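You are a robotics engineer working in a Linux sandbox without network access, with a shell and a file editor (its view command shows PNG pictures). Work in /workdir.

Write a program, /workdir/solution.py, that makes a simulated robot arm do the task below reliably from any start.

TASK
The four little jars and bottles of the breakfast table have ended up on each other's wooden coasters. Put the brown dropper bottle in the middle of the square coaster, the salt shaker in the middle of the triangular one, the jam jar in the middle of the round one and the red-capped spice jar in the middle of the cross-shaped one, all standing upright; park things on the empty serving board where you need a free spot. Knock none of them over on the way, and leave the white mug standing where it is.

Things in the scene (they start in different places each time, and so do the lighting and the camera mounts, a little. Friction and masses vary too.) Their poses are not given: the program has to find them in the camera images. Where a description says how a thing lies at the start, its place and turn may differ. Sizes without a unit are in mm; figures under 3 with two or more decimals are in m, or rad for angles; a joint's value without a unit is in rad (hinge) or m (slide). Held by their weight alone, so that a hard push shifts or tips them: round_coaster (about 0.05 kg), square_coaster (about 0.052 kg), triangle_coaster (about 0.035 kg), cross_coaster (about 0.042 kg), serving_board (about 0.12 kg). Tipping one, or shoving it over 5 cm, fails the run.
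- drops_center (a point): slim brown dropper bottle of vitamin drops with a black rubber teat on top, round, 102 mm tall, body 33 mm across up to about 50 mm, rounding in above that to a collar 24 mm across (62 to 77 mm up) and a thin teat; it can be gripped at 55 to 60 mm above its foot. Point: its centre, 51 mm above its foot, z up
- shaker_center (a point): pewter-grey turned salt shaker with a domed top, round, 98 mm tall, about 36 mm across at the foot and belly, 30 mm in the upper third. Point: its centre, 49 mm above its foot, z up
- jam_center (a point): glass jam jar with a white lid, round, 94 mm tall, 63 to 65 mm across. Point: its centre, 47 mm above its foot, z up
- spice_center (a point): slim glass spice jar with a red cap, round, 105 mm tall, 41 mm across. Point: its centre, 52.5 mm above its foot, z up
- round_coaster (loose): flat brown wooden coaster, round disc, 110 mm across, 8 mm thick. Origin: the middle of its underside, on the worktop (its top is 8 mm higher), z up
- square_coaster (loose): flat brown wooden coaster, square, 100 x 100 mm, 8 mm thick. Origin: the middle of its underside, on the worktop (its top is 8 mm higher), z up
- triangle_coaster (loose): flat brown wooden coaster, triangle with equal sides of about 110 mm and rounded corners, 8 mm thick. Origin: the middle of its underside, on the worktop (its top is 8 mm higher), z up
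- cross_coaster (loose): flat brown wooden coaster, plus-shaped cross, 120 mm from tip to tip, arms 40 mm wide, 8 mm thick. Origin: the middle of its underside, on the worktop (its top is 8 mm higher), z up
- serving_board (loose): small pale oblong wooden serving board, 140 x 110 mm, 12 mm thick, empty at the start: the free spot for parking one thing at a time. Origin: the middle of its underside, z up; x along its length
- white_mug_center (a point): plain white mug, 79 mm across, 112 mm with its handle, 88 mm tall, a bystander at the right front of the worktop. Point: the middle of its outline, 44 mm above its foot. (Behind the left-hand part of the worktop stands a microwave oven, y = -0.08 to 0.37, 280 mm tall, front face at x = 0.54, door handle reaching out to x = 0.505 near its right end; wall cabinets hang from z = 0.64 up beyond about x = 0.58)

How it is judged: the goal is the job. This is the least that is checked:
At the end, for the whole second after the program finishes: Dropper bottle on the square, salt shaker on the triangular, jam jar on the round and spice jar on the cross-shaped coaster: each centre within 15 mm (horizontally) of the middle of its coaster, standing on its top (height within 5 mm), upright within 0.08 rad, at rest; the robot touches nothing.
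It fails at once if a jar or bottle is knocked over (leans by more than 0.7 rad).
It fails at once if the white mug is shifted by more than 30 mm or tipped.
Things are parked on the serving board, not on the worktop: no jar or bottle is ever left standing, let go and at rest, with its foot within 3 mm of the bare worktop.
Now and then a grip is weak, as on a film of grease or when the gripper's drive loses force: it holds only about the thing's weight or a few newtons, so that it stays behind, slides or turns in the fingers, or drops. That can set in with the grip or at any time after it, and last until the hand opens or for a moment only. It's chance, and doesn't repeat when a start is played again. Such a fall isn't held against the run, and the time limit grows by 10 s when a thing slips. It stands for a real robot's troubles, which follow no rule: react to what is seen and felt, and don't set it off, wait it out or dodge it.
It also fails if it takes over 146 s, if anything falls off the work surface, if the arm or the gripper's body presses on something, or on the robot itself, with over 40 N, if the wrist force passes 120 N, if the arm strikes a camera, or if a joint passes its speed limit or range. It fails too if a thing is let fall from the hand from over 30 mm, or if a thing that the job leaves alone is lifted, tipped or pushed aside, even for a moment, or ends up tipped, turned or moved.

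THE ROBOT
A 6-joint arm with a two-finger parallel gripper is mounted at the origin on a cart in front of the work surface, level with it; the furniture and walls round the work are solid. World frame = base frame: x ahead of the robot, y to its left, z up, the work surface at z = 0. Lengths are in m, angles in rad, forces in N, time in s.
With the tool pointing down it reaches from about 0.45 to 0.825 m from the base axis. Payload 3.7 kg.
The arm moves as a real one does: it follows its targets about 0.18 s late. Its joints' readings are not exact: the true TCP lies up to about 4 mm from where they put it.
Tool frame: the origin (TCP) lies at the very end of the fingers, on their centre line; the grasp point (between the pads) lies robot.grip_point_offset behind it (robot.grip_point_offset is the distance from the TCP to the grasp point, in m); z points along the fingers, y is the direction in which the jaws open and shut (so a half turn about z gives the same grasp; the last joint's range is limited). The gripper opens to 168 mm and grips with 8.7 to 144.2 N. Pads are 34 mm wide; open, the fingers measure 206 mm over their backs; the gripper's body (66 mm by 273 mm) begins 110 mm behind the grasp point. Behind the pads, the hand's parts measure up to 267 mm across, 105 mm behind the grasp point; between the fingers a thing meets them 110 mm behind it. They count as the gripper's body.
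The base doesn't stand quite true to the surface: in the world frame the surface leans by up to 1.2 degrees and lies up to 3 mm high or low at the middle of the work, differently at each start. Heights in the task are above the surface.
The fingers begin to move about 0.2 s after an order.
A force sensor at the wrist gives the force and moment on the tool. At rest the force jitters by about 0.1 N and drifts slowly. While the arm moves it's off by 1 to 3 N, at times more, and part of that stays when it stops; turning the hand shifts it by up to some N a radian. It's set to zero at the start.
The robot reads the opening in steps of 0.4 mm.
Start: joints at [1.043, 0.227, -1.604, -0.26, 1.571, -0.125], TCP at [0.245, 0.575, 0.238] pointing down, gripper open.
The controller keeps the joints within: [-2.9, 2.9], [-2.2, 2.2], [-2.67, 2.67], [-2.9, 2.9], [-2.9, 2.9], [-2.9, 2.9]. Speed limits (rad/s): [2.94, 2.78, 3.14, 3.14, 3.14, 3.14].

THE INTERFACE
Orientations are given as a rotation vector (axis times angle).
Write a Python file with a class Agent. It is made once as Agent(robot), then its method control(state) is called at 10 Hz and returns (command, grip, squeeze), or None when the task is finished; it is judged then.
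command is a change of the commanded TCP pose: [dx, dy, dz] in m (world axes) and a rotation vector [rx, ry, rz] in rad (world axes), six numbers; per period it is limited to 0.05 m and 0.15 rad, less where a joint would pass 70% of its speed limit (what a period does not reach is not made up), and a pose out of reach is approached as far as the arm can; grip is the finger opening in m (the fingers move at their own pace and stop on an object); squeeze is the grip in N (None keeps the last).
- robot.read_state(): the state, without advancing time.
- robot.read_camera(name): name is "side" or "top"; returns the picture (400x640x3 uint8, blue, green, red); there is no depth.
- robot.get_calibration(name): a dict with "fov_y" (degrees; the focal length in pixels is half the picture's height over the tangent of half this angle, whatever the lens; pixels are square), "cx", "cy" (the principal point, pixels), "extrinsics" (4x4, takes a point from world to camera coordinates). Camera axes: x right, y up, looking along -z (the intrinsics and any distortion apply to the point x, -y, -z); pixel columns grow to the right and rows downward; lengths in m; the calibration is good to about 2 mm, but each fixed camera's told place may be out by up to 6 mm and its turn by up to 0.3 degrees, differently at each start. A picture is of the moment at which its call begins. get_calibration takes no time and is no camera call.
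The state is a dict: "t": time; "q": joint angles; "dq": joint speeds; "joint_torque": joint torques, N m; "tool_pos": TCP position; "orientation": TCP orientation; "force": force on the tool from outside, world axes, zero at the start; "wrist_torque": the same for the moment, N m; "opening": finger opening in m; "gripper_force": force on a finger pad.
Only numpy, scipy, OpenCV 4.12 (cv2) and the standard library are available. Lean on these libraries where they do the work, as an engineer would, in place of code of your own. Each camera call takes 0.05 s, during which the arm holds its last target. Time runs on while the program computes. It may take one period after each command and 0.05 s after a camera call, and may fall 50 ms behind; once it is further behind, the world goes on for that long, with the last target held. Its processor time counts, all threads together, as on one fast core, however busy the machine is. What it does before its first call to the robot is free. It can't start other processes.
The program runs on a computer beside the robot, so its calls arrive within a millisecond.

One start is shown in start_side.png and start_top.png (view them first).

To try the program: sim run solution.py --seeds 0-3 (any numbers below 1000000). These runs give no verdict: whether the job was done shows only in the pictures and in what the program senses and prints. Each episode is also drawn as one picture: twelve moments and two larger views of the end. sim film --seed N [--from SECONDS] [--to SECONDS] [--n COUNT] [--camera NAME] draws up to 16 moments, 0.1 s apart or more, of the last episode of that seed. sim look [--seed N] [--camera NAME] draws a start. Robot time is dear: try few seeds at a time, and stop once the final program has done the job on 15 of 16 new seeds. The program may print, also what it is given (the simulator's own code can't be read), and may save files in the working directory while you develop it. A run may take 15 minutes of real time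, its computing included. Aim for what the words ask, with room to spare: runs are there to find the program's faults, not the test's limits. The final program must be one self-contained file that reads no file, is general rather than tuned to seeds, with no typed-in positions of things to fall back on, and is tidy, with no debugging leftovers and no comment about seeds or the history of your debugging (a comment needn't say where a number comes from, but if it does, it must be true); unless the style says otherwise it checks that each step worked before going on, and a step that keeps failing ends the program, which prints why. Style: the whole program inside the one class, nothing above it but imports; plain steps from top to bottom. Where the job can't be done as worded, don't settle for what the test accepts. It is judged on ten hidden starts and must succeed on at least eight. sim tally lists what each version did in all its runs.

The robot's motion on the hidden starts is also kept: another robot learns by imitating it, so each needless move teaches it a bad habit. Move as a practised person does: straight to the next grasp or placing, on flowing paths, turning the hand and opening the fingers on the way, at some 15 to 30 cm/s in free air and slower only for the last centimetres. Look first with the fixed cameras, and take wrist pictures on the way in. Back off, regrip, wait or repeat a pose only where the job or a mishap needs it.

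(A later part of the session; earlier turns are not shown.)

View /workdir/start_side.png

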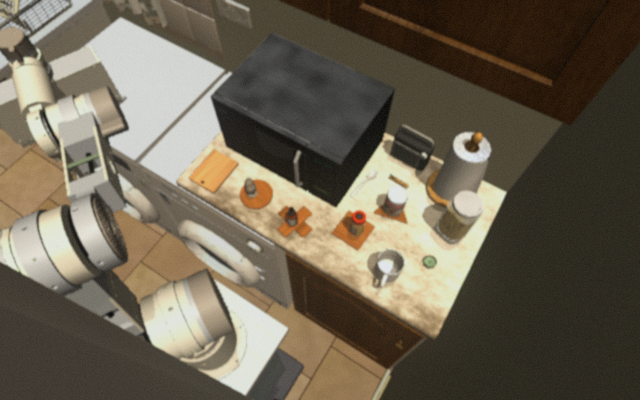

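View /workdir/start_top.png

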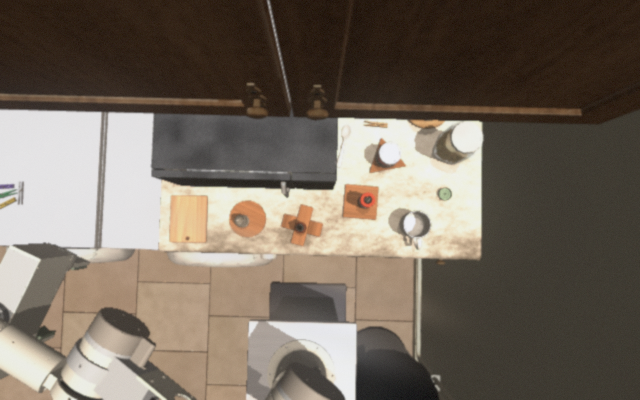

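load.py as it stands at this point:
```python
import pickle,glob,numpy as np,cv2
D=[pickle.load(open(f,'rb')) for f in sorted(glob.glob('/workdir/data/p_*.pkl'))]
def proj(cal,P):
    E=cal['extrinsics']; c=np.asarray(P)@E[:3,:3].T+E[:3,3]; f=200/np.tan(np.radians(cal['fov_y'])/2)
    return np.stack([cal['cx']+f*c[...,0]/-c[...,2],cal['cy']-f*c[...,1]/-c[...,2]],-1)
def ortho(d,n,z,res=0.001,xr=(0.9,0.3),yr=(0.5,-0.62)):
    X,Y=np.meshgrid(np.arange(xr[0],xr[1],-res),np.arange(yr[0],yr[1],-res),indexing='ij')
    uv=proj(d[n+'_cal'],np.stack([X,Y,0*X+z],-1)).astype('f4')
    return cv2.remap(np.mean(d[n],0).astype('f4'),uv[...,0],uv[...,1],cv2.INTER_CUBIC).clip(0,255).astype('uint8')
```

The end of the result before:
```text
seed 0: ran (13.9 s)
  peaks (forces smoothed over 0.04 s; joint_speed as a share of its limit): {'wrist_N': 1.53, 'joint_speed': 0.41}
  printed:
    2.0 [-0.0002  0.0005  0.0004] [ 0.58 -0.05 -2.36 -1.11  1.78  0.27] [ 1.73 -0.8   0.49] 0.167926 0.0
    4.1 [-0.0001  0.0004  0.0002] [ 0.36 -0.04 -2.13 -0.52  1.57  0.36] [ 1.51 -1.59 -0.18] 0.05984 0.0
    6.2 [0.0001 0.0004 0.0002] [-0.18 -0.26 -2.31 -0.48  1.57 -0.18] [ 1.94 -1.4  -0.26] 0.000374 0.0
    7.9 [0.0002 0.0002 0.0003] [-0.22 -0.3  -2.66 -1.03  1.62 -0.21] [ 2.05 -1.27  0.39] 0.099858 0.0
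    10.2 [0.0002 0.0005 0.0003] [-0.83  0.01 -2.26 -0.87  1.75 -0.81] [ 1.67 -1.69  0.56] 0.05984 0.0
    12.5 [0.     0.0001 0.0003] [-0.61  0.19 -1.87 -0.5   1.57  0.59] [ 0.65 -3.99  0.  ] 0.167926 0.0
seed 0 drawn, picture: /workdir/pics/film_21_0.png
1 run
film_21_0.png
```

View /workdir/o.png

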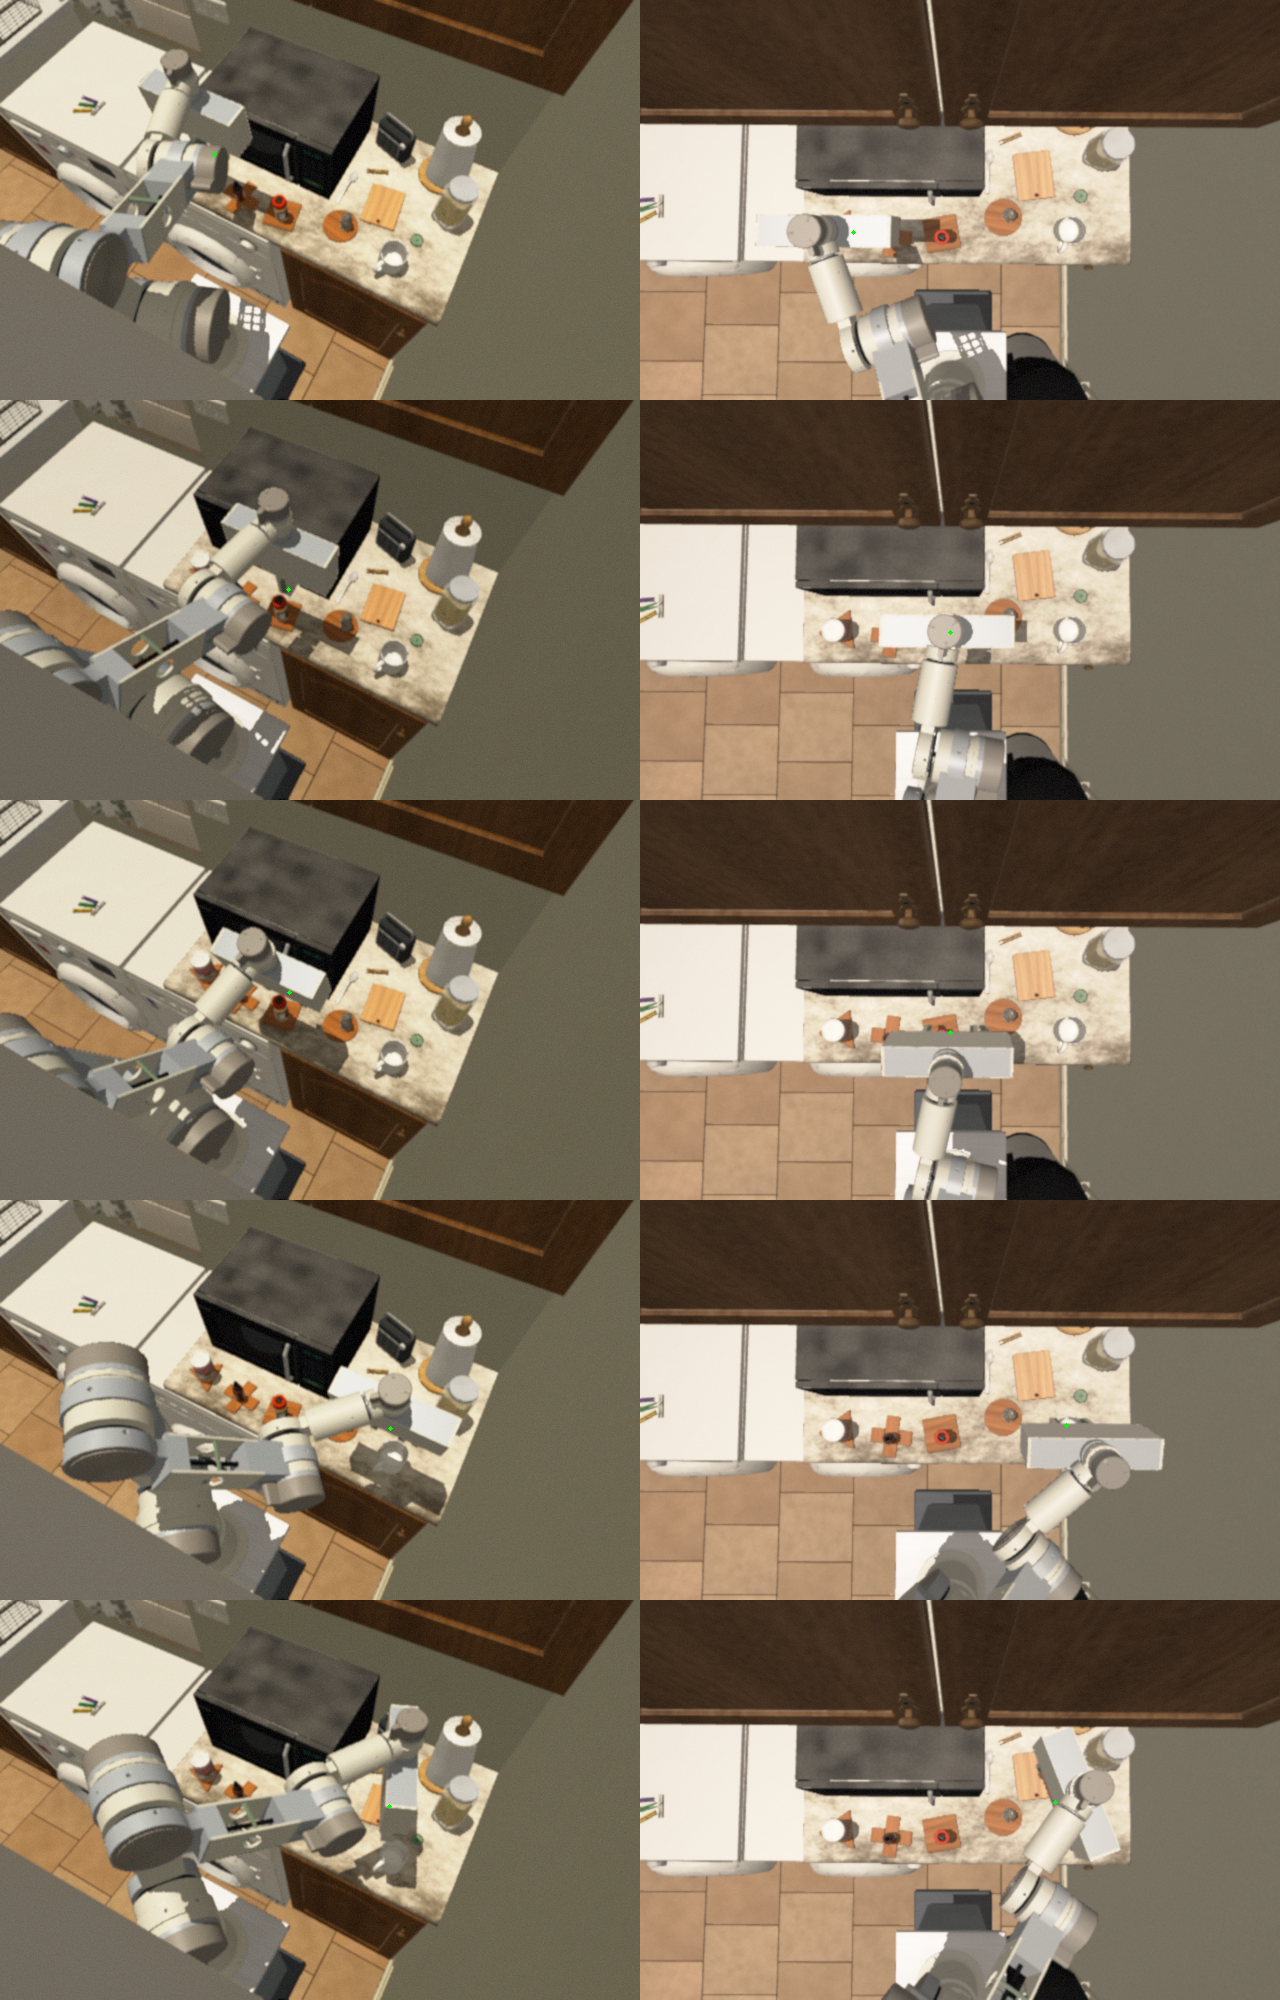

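```bash
cd /workdir; cat > kin.py <<'E'
from load import *
from scipy.spatial.transform import Rotation as R
from scipy.optimize import least_squares
L,P,C=pickle.load(open('data/k.pkl','rb'))
Q=np.array([l[0]['q'] for l in L]);T=np.array([l[0]['tool_pos'] for l in L]);O=R.from_rotvec([l[0]['orientation'] for l in L])
import itertools
best=[]
ax=np.vstack([np.eye(3),-np.eye(3)])
for a2 in (ax[1],ax[4]):
 for a5 in ax:
  for a6 in ax:
    A=[ax[2],a2,-a2,a2,a5,a6]
    r=R.identity(len(Q))
    for j in range(6): r=r*R.from_rotvec(Q[:,j,None]*A[j])
    e=r.inv()*O; best.append(((e*e.mean().inv()).magnitude().max(),A,e.mean().as_matrix().round(3)))
best.sort(key=lambda b:b[0]); print(best[0],best[1][0])
A=best[0][1]
r=R.identity(len(Q));M=[np.tile(np.eye(3),(len(Q),1,1))]
for j in range(6): r=r*R.from_rotvec(Q[:,j,None]*A[j]); M.append(r.as_matrix())
M=np.concatenate(M,2).reshape(-1,21)
x=np.linalg.lstsq(M,T.ravel(),rcond=1e-5)[0]; print(x.reshape(7,3).round(4),np.abs(M@x-T.ravel()).max())
for l in L[20:62]: print(round(l[0]['t'],2),l[0]['tool_pos'].round(4),l[1].round(4),l[0]['force'].round(2),l[0]['opening'])
E
python3 kin.py
```

View /workdir/pics/film_21_0.png

```text
(np.float64(1.75892406392762e-15), [array([0., 0., 1.]), array([0., 1., 0.]), array([-0., -1., -0.]), array([0., 1., 0.]), array([0., 0., 1.]), array([-0., -1., -0.])], array([[-0., -1., -0.],
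       [ 0.,  0., -1.],
       [ 1., -0.,  0.]])) 0.19937274451620982
[[ 0.     -0.      0.1548]
 [ 0.      0.0195  0.1548]
 [ 0.      0.0195  0.3346]
 [ 0.      0.0195  0.3257]
 [-0.      0.0195  0.1151]
 [ 0.     -0.1567  0.1151]
 [-0.     -0.1567 -0.    ]] 1.0547118733938987e-15
2.0 [0.3798 0.4205 0.2204] [0.3809 0.4175 0.2193] [ 1.73 -0.8   0.49] 0.167926
2.2 [0.3801 0.4202 0.2202] [0.3833 0.4106 0.2172] [ 1.12 -0.53  0.45] 0.167926
2.3 [0.3798 0.4187 0.2184] [0.3871 0.3999 0.2141] [0.61 0.55 1.01] 0.167926
2.4 [0.3811 0.4137 0.216 ] [0.3919 0.3863 0.2101] [ 0.81 -0.37 -0.31] 0.15820199999999998
2.5 [0.3845 0.4057 0.2144] [0.3975 0.3704 0.2054] [ 0.66 -0.58  0.43] 0.143616
2.6 [0.3888 0.3944 0.2116] [0.4036 0.3531 0.2003] [ 0.64 -1.51  0.47] 0.127908
2.7 [0.394  0.3804 0.2077] [0.41  0.335 0.195] [ 1.06  0.13 -0.49] 0.1122
2.8 [0.3999 0.3644 0.2032] [0.4164 0.3169 0.1897] [ 2.31 -1.1  -0.85] 0.096866
2.9 [0.4062 0.3472 0.1984] [0.4225 0.2996 0.1846] [ 2.11 -1.94  0.98] 0.081158
3.0 [0.4127 0.3294 0.1936] [0.4281 0.2837 0.1799] [ 0.76 -3.3   0.9 ] 0.065824
3.1 [0.4191 0.3119 0.189 ] [0.4329 0.2701 0.1759] [ 2.76 -0.19  0.96] 0.060587999999999996
3.2 [0.4249 0.2953 0.1841] [0.4367 0.2594 0.1728] [ 1.31 -2.32 -0.1 ] 0.060214
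3.3 [0.43   0.2803 0.1796] [0.4391 0.2525 0.1707] [ 2.1  -2.43 -0.68] 0.05984
3.4 [0.4343 0.2678 0.1758] [0.44 0.25 0.17] [ 1.32 -2.58  0.4 ] 0.05984
3.5 [0.4374 0.2586 0.1729] [0.44 0.25 0.17] [ 2.76 -1.76 -0.99] 0.05984
3.6 [0.4391 0.2533 0.1711] [0.44 0.25 0.17] [ 1.75 -2.22 -1.28] 0.05984
3.7 [0.4396 0.2514 0.1704] [0.44 0.25 0.17] [ 1.8  -1.88 -0.35] 0.05984
3.8 [0.4397 0.2509 0.1704] [0.44 0.25 0.17] [ 1.76 -1.74 -0.3 ] 0.05984
3.9 [0.4398 0.2507 0.1705] [0.44 0.25 0.17] [ 1.71 -1.93 -0.39] 0.05984
4.0 [0.4399 0.2505 0.1704] [0.44 0.25 0.17] [ 1.24 -1.39 -0.27] 0.05984
4.1 [0.4399 0.2504 0.1702] [0.44   0.2464 0.17  ] [ 1.51 -1.59 -0.18] 0.05984
4.3 [0.4401 0.2501 0.1702] [0.44   0.2362 0.17  ] [ 1.66 -1.14 -0.2 ] 0.05984
4.4 [0.4405 0.2482 0.1701] [0.44   0.2205 0.17  ] [ 1.3  -0.13 -0.05] 0.05984
4.5 [0.4401 0.2414 0.1696] [0.44   0.2004 0.17  ] [ 1.81 -0.31 -0.82] 0.05049
4.6 [0.44   0.2291 0.1697] [0.44   0.1771 0.17  ] [ 2.26  0.12 -0.3 ] 0.03553
4.7 [0.4404 0.2119 0.1702] [0.44   0.1516 0.17  ] [ 1.36 -1.86  0.39] 0.019822
4.8 [0.4407 0.191  0.1706] [0.44  0.125 0.17 ] [ 1.27 -1.51 -0.79] 0.004862
4.9 [0.4409 0.1673 0.1708] [0.44   0.0984 0.17  ] [ 2.36 -2.17  0.38] 0.000748
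5.0 [0.4411 0.1418 0.171 ] [0.44   0.0729 0.17  ] [ 2.69 -2.37 -0.24] 0.000374
5.1 [0.4413 0.1155 0.1712] [0.44   0.0496 0.17  ] [ 0.13 -1.43 -1.57] 0.000374
5.2 [0.4413 0.0895 0.1713] [0.44   0.0295 0.17  ] [ 1.99 -3.42 -1.43] 0.000374
5.3 [0.4413 0.065  0.1714] [0.44   0.0138 0.17  ] [ 2.78 -2.86 -0.91] 0.000374
5.4 [0.4411 0.043  0.1713] [0.44   0.0036 0.17  ] [ 0.79 -1.79 -1.75] 0.000374
5.5 [0.4408 0.0246 0.1712] [0.44 0.   0.17] [ 0.79 -3.51 -0.1 ] 0.000374
5.6 [0.4406 0.0109 0.1711] [0.44 0.   0.17] [ 1.38 -2.9   0.41] 0.000374
5.7 [0.4404 0.0035 0.1708] [0.44 0.   0.17] [ 1.74 -3.32 -0.09] 0.000374
5.8 [0.4402 0.0011 0.1707] [0.44 0.   0.17] [ 1.76 -1.89 -0.26] 0.000374
5.9 [0.4402 0.0009 0.1706] [0.44 0.   0.17] [ 1.77 -1.57 -0.1 ] 0.000374
6.0 [0.4402 0.0009 0.1706] [0.44 0.   0.17] [ 2.12 -1.24 -0.03] 0.000374
6.1 [0.4401 0.0007 0.1704] [0.44 0.   0.17] [ 1.84 -0.99 -0.28] 0.000374
6.2 [4.401e-01 4.000e-04 1.702e-01] [0.44   0.     0.1694] [ 1.94 -1.4  -0.26] 0.000374
6.4 [4.399e-01 2.000e-04 1.699e-01] [0.44   0.     0.1679] [ 1.88 -1.62 -0.3 ] 0.000374
```

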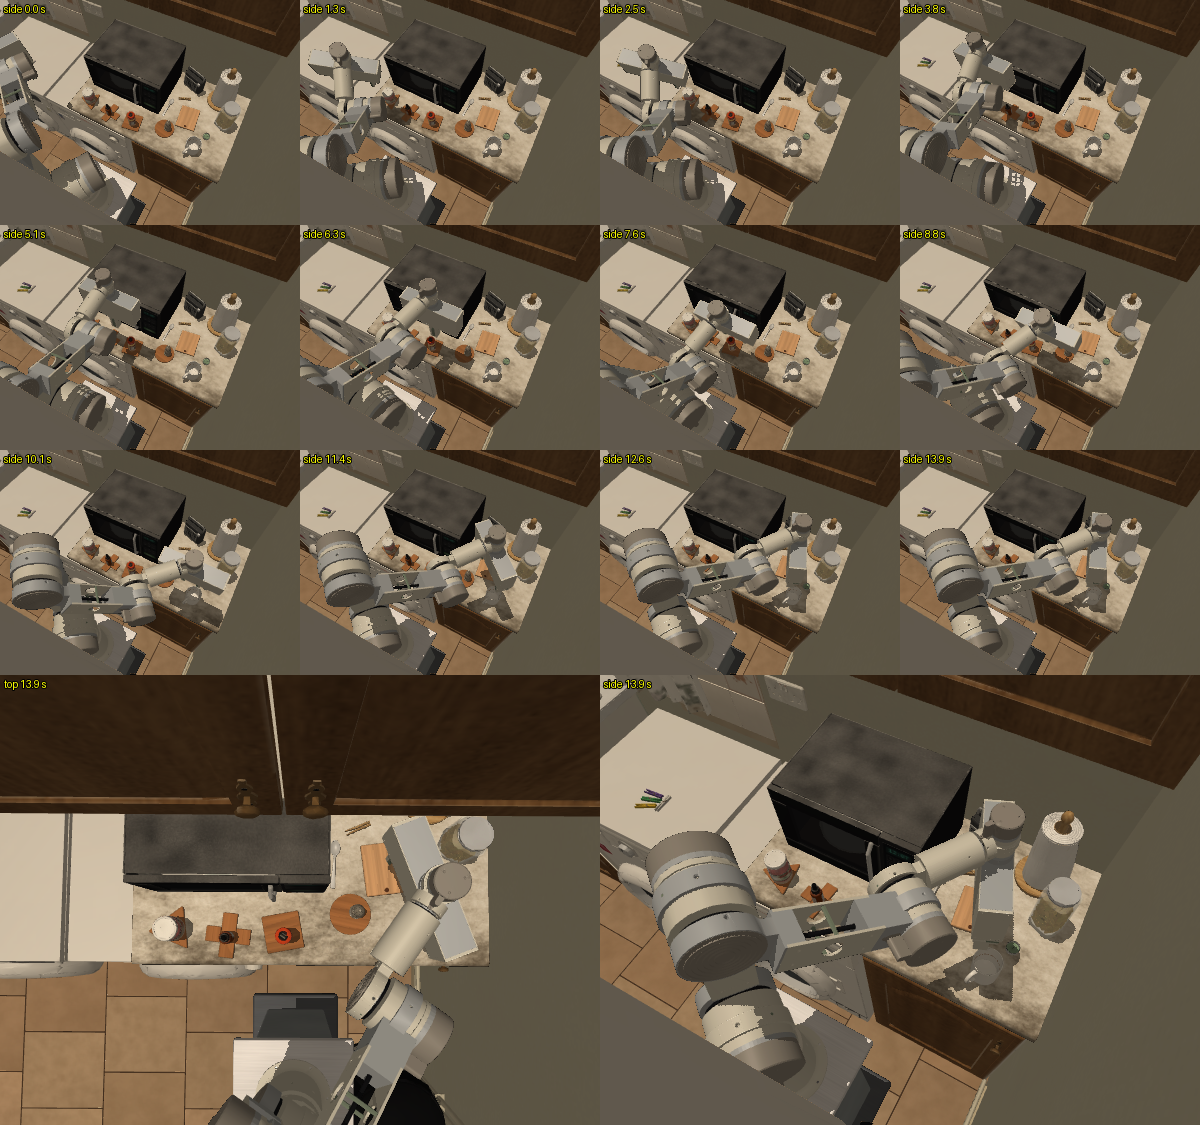

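```bash
cd /workdir; python3 -c "
from load import *
R=[]
for i in (0,12,15,17):
  R.append(np.hstack([ortho(D[i],n,0.008,0.0006,(0.66,0.36),(0.42,-0.36)) for n in ('top','side')][:1]))
  R.append(np.hstack([ortho(D[i],n,0.008,0.0006,(0.66,0.36),(0.42,-0.36)) for n in ('top','side')][1:]))
cv2.imwrite('o.png',np.vstack([np.hstack(R[0:2]),np.hstack(R[2:4]),np.hstack(R[4:6]),np.hstack(R[6:8])]))
t=[]
for d in D:
  o=ortho(d,'top',0,0.001,(0.2,-0.05),(0.2,-0.2))
  cv2.line(o,(0,50),(400,50),(255,0,0));cv2.line(o,(50,0),(50,300),(255,0,0));cv2.line(o,(350,0),(350,300),(255,0,0))
  t.append(o)
cv2.imwrite('big.png',np.vstack([np.hstack(t[i:i+4]) for i in range(0,20,4)]))
"
```

View /workdir/o.png

View /workdir/big.png

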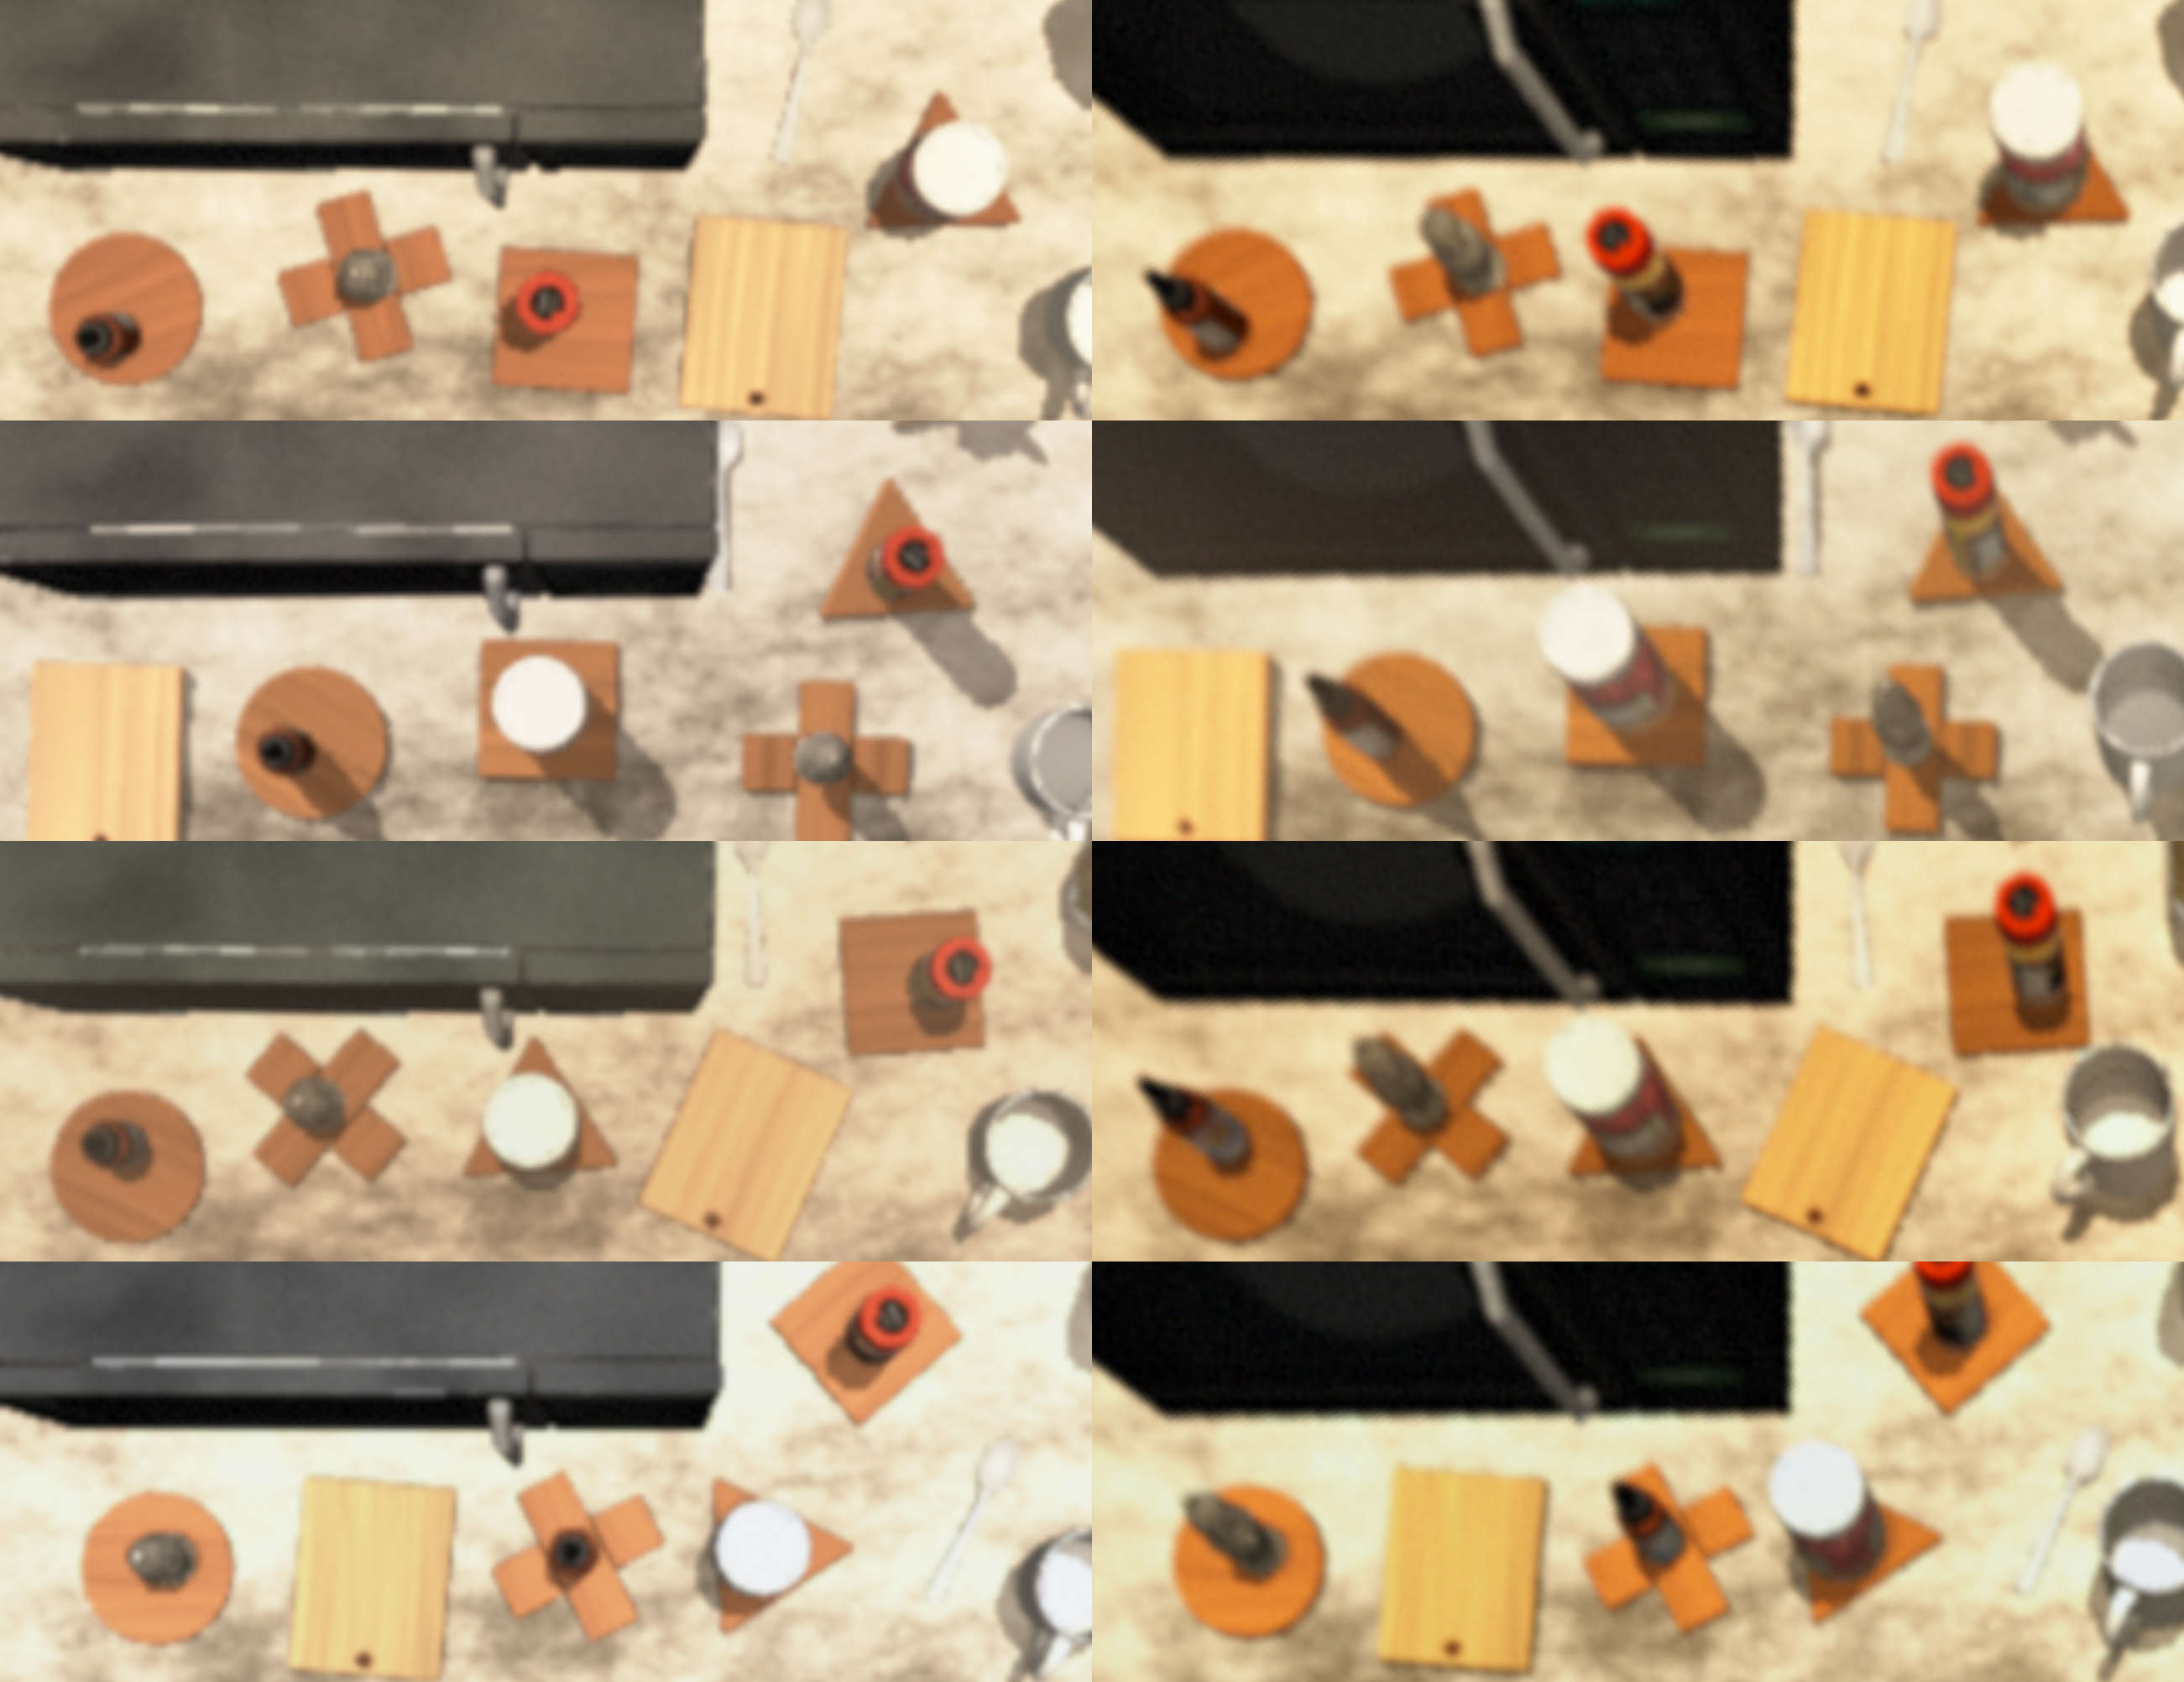

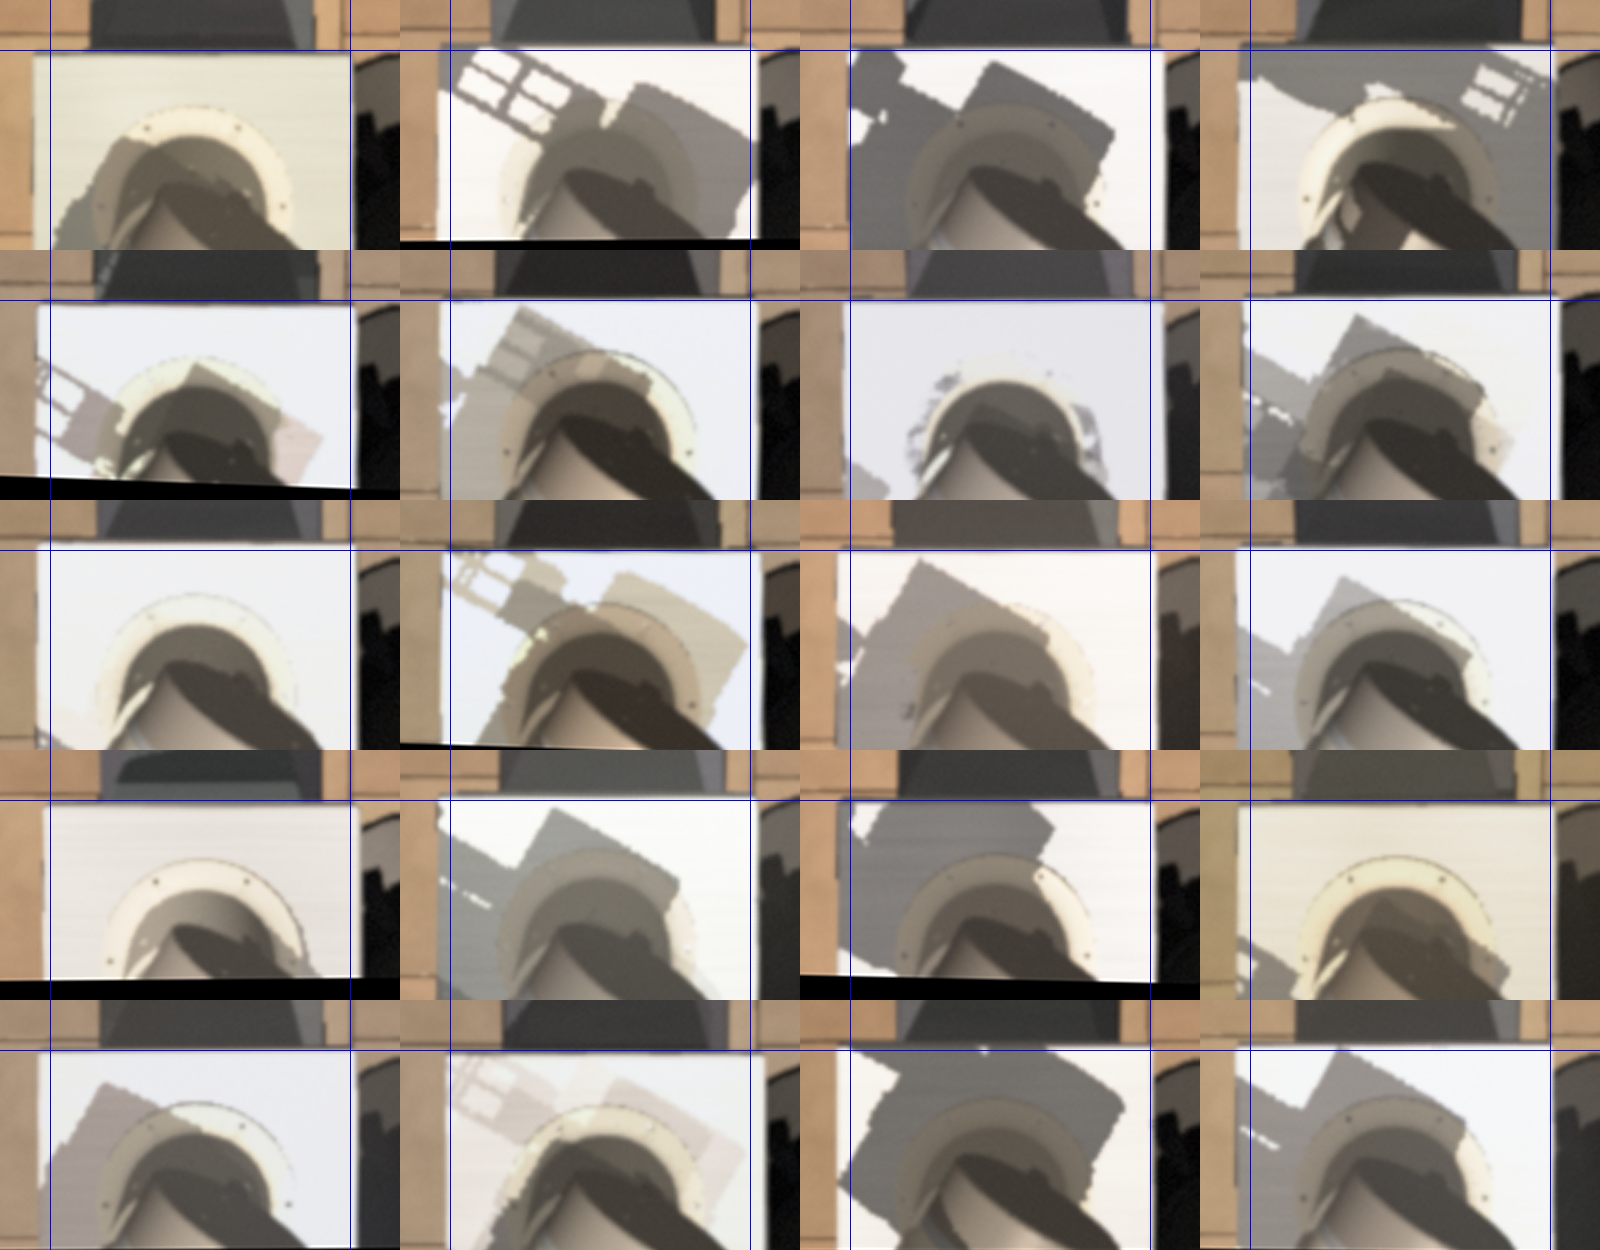

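```bash
cd /workdir; cat > t1.py <<'E'
from load import *
from scipy.ndimage import gaussian_filter1d
for d in D:
    o=ortho(d,'top',0,0.001,(0.2,-0.05),(0.2,-0.2)).astype('f4')
    l=np.log(o+10)
    # edges
    gx=np.linalg.norm(gaussian_filter1d(o,2,0,order=1),axis=2); gy=np.linalg.norm(gaussian_filter1d(o,2,1,order=1),axis=2)
    f=np.median(gx[25:75,60:340],1); L=np.median(gy[65:170,20:60],0); Rr=np.median(gy[65:170,340:380],0)
    g=np.sqrt
    print('front %.0f left %.0f right %.0f'%(200-25-f.argmax(),200-20-L.argmax(),200-340-Rr.argmax()), 'w',320+Rr.argmax()-L.argmax(), f.max().round(1),L.max().round(1),Rr.max().round(1),end='  ')
    o=ortho(d,'top',0,0.001,(0.6,0.3),(0.5,-0.6)).astype('f4')
    gx=np.linalg.norm(gaussian_filter1d(o,2,0,order=1),axis=2); gy=np.linalg.norm(gaussian_filter1d(o,2,1,order=1),axis=2)
    print('mw front',600-30-np.median(gx[30:80,200:540],1).argmax(),'edge',600-230-np.median(gx[230:280,600:950],1).argmax(),'right',500-980-np.median(gy[:230,980:1040],0).argmax(),'left',500-40-np.median(gy[90:230,40:80],0).argmax(), np.median(o[50:230,100:1000].reshape(-1,3),0))
E
python3 t1.py; python3 -c "
from load import *
o=[]
for i in (0,3,9,13):
  o.append(np.hstack([ortho(D[i],n,z,0.001,(0.85,0.5),(-0.2,-0.55)) for z in (0.0,0.15,0.18) for n in ('top','side')]))
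o=np.vstack(o)
for k in range(0,2100,50): cv2.line(o,(k,0),(k,2000),(255,0,0)); cv2.line(o,(0,k),(2200,k),(255,0,0))
cv2.imwrite('o.png',o)"
```

View /workdir/o.png

```text
front 146 left 166 right -153 w 319 28.1 14.2 37.9  mw front 539 edge 347 right -515 left 443 [154. 197. 224.]
front 153 left 162 right -158 w 320 32.4 23.6 32.0  mw front 547 edge 352 right -522 left 439 [172. 199. 219.]
front 152 left 154 right -165 w 319 36.7 14.3 43.4  mw front 543 edge 351 right -528 left 428 [183. 214. 232.]
front 154 left 161 right -158 w 319 12.7 19.4 20.8  mw front 549 edge 356 right -520 left 442 [154. 190. 214.]
front 145 left 164 right -156 w 320 36.6 19.8 41.7  mw front 539 edge 343 right -521 left 436 [193. 225. 235.]
front 151 left 160 right -158 w 318 39.9 14.5 42.4  mw front 543 edge 348 right -519 left 436 [192. 228. 237.]
front 149 left 157 right -164 w 321 31.7 21.9 35.1  mw front 544 edge 350 right -527 left 433 [182. 213. 227.]
front 154 left 156 right -161 w 317 37.6 12.9 44.0  mw front 545 edge 353 right -521 left 440 [180. 211. 232.]
front 157 left 163 right -157 w 320 33.7 22.5 41.2  mw front 552 edge 357 right -522 left 437 [175. 207. 230.]
front 149 left 159 right -162 w 321 38.5 23.7 43.4  mw front 543 edge 348 right -526 left 433 [185. 227. 236.]
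front 149 left 163 right -157 w 320 31.2 16.5 39.1  mw front 544 edge 350 right -518 left 442 [172. 206. 232.]
front 153 left 164 right -154 w 318 36.6 21.2 42.9  mw front 545 edge 351 right -521 left 439 [177. 203. 227.]
front 144 left 156 right -161 w 317 23.7 17.7 33.1  mw front 535 edge 345 right -524 left 432 [155. 186. 208.]
front 153 left 162 right -158 w 320 31.8 5.6 38.3  mw front 548 edge 353 right -521 left 439 [176. 204. 226.]
front 148 left 165 right -155 w 320 11.1 12.6 43.2  mw front 541 edge 348 right -519 left 442 [174. 204. 232.]
front 145 left 163 right -156 w 319 28.1 19.1 36.2  mw front 538 edge 345 right -517 left 443 [146. 186. 219.]
front 150 left 162 right -157 w 319 34.5 19.7 36.9  mw front 542 edge 349 right -516 left 438 [193. 222. 235.]
front 147 left 154 right -165 w 319 34.1 17.9 40.9  mw front 541 edge 346 right -532 left 427 [186. 217. 234.]
front 154 left 164 right -153 w 317 7.8 22.9 39.6  mw front 546 edge 354 right -515 left 441 [165. 195. 221.]
front 155 left 167 right -153 w 320 34.5 8.9 39.4  mw front 547 edge 354 right -513 left 442 [180. 210. 234.]
```

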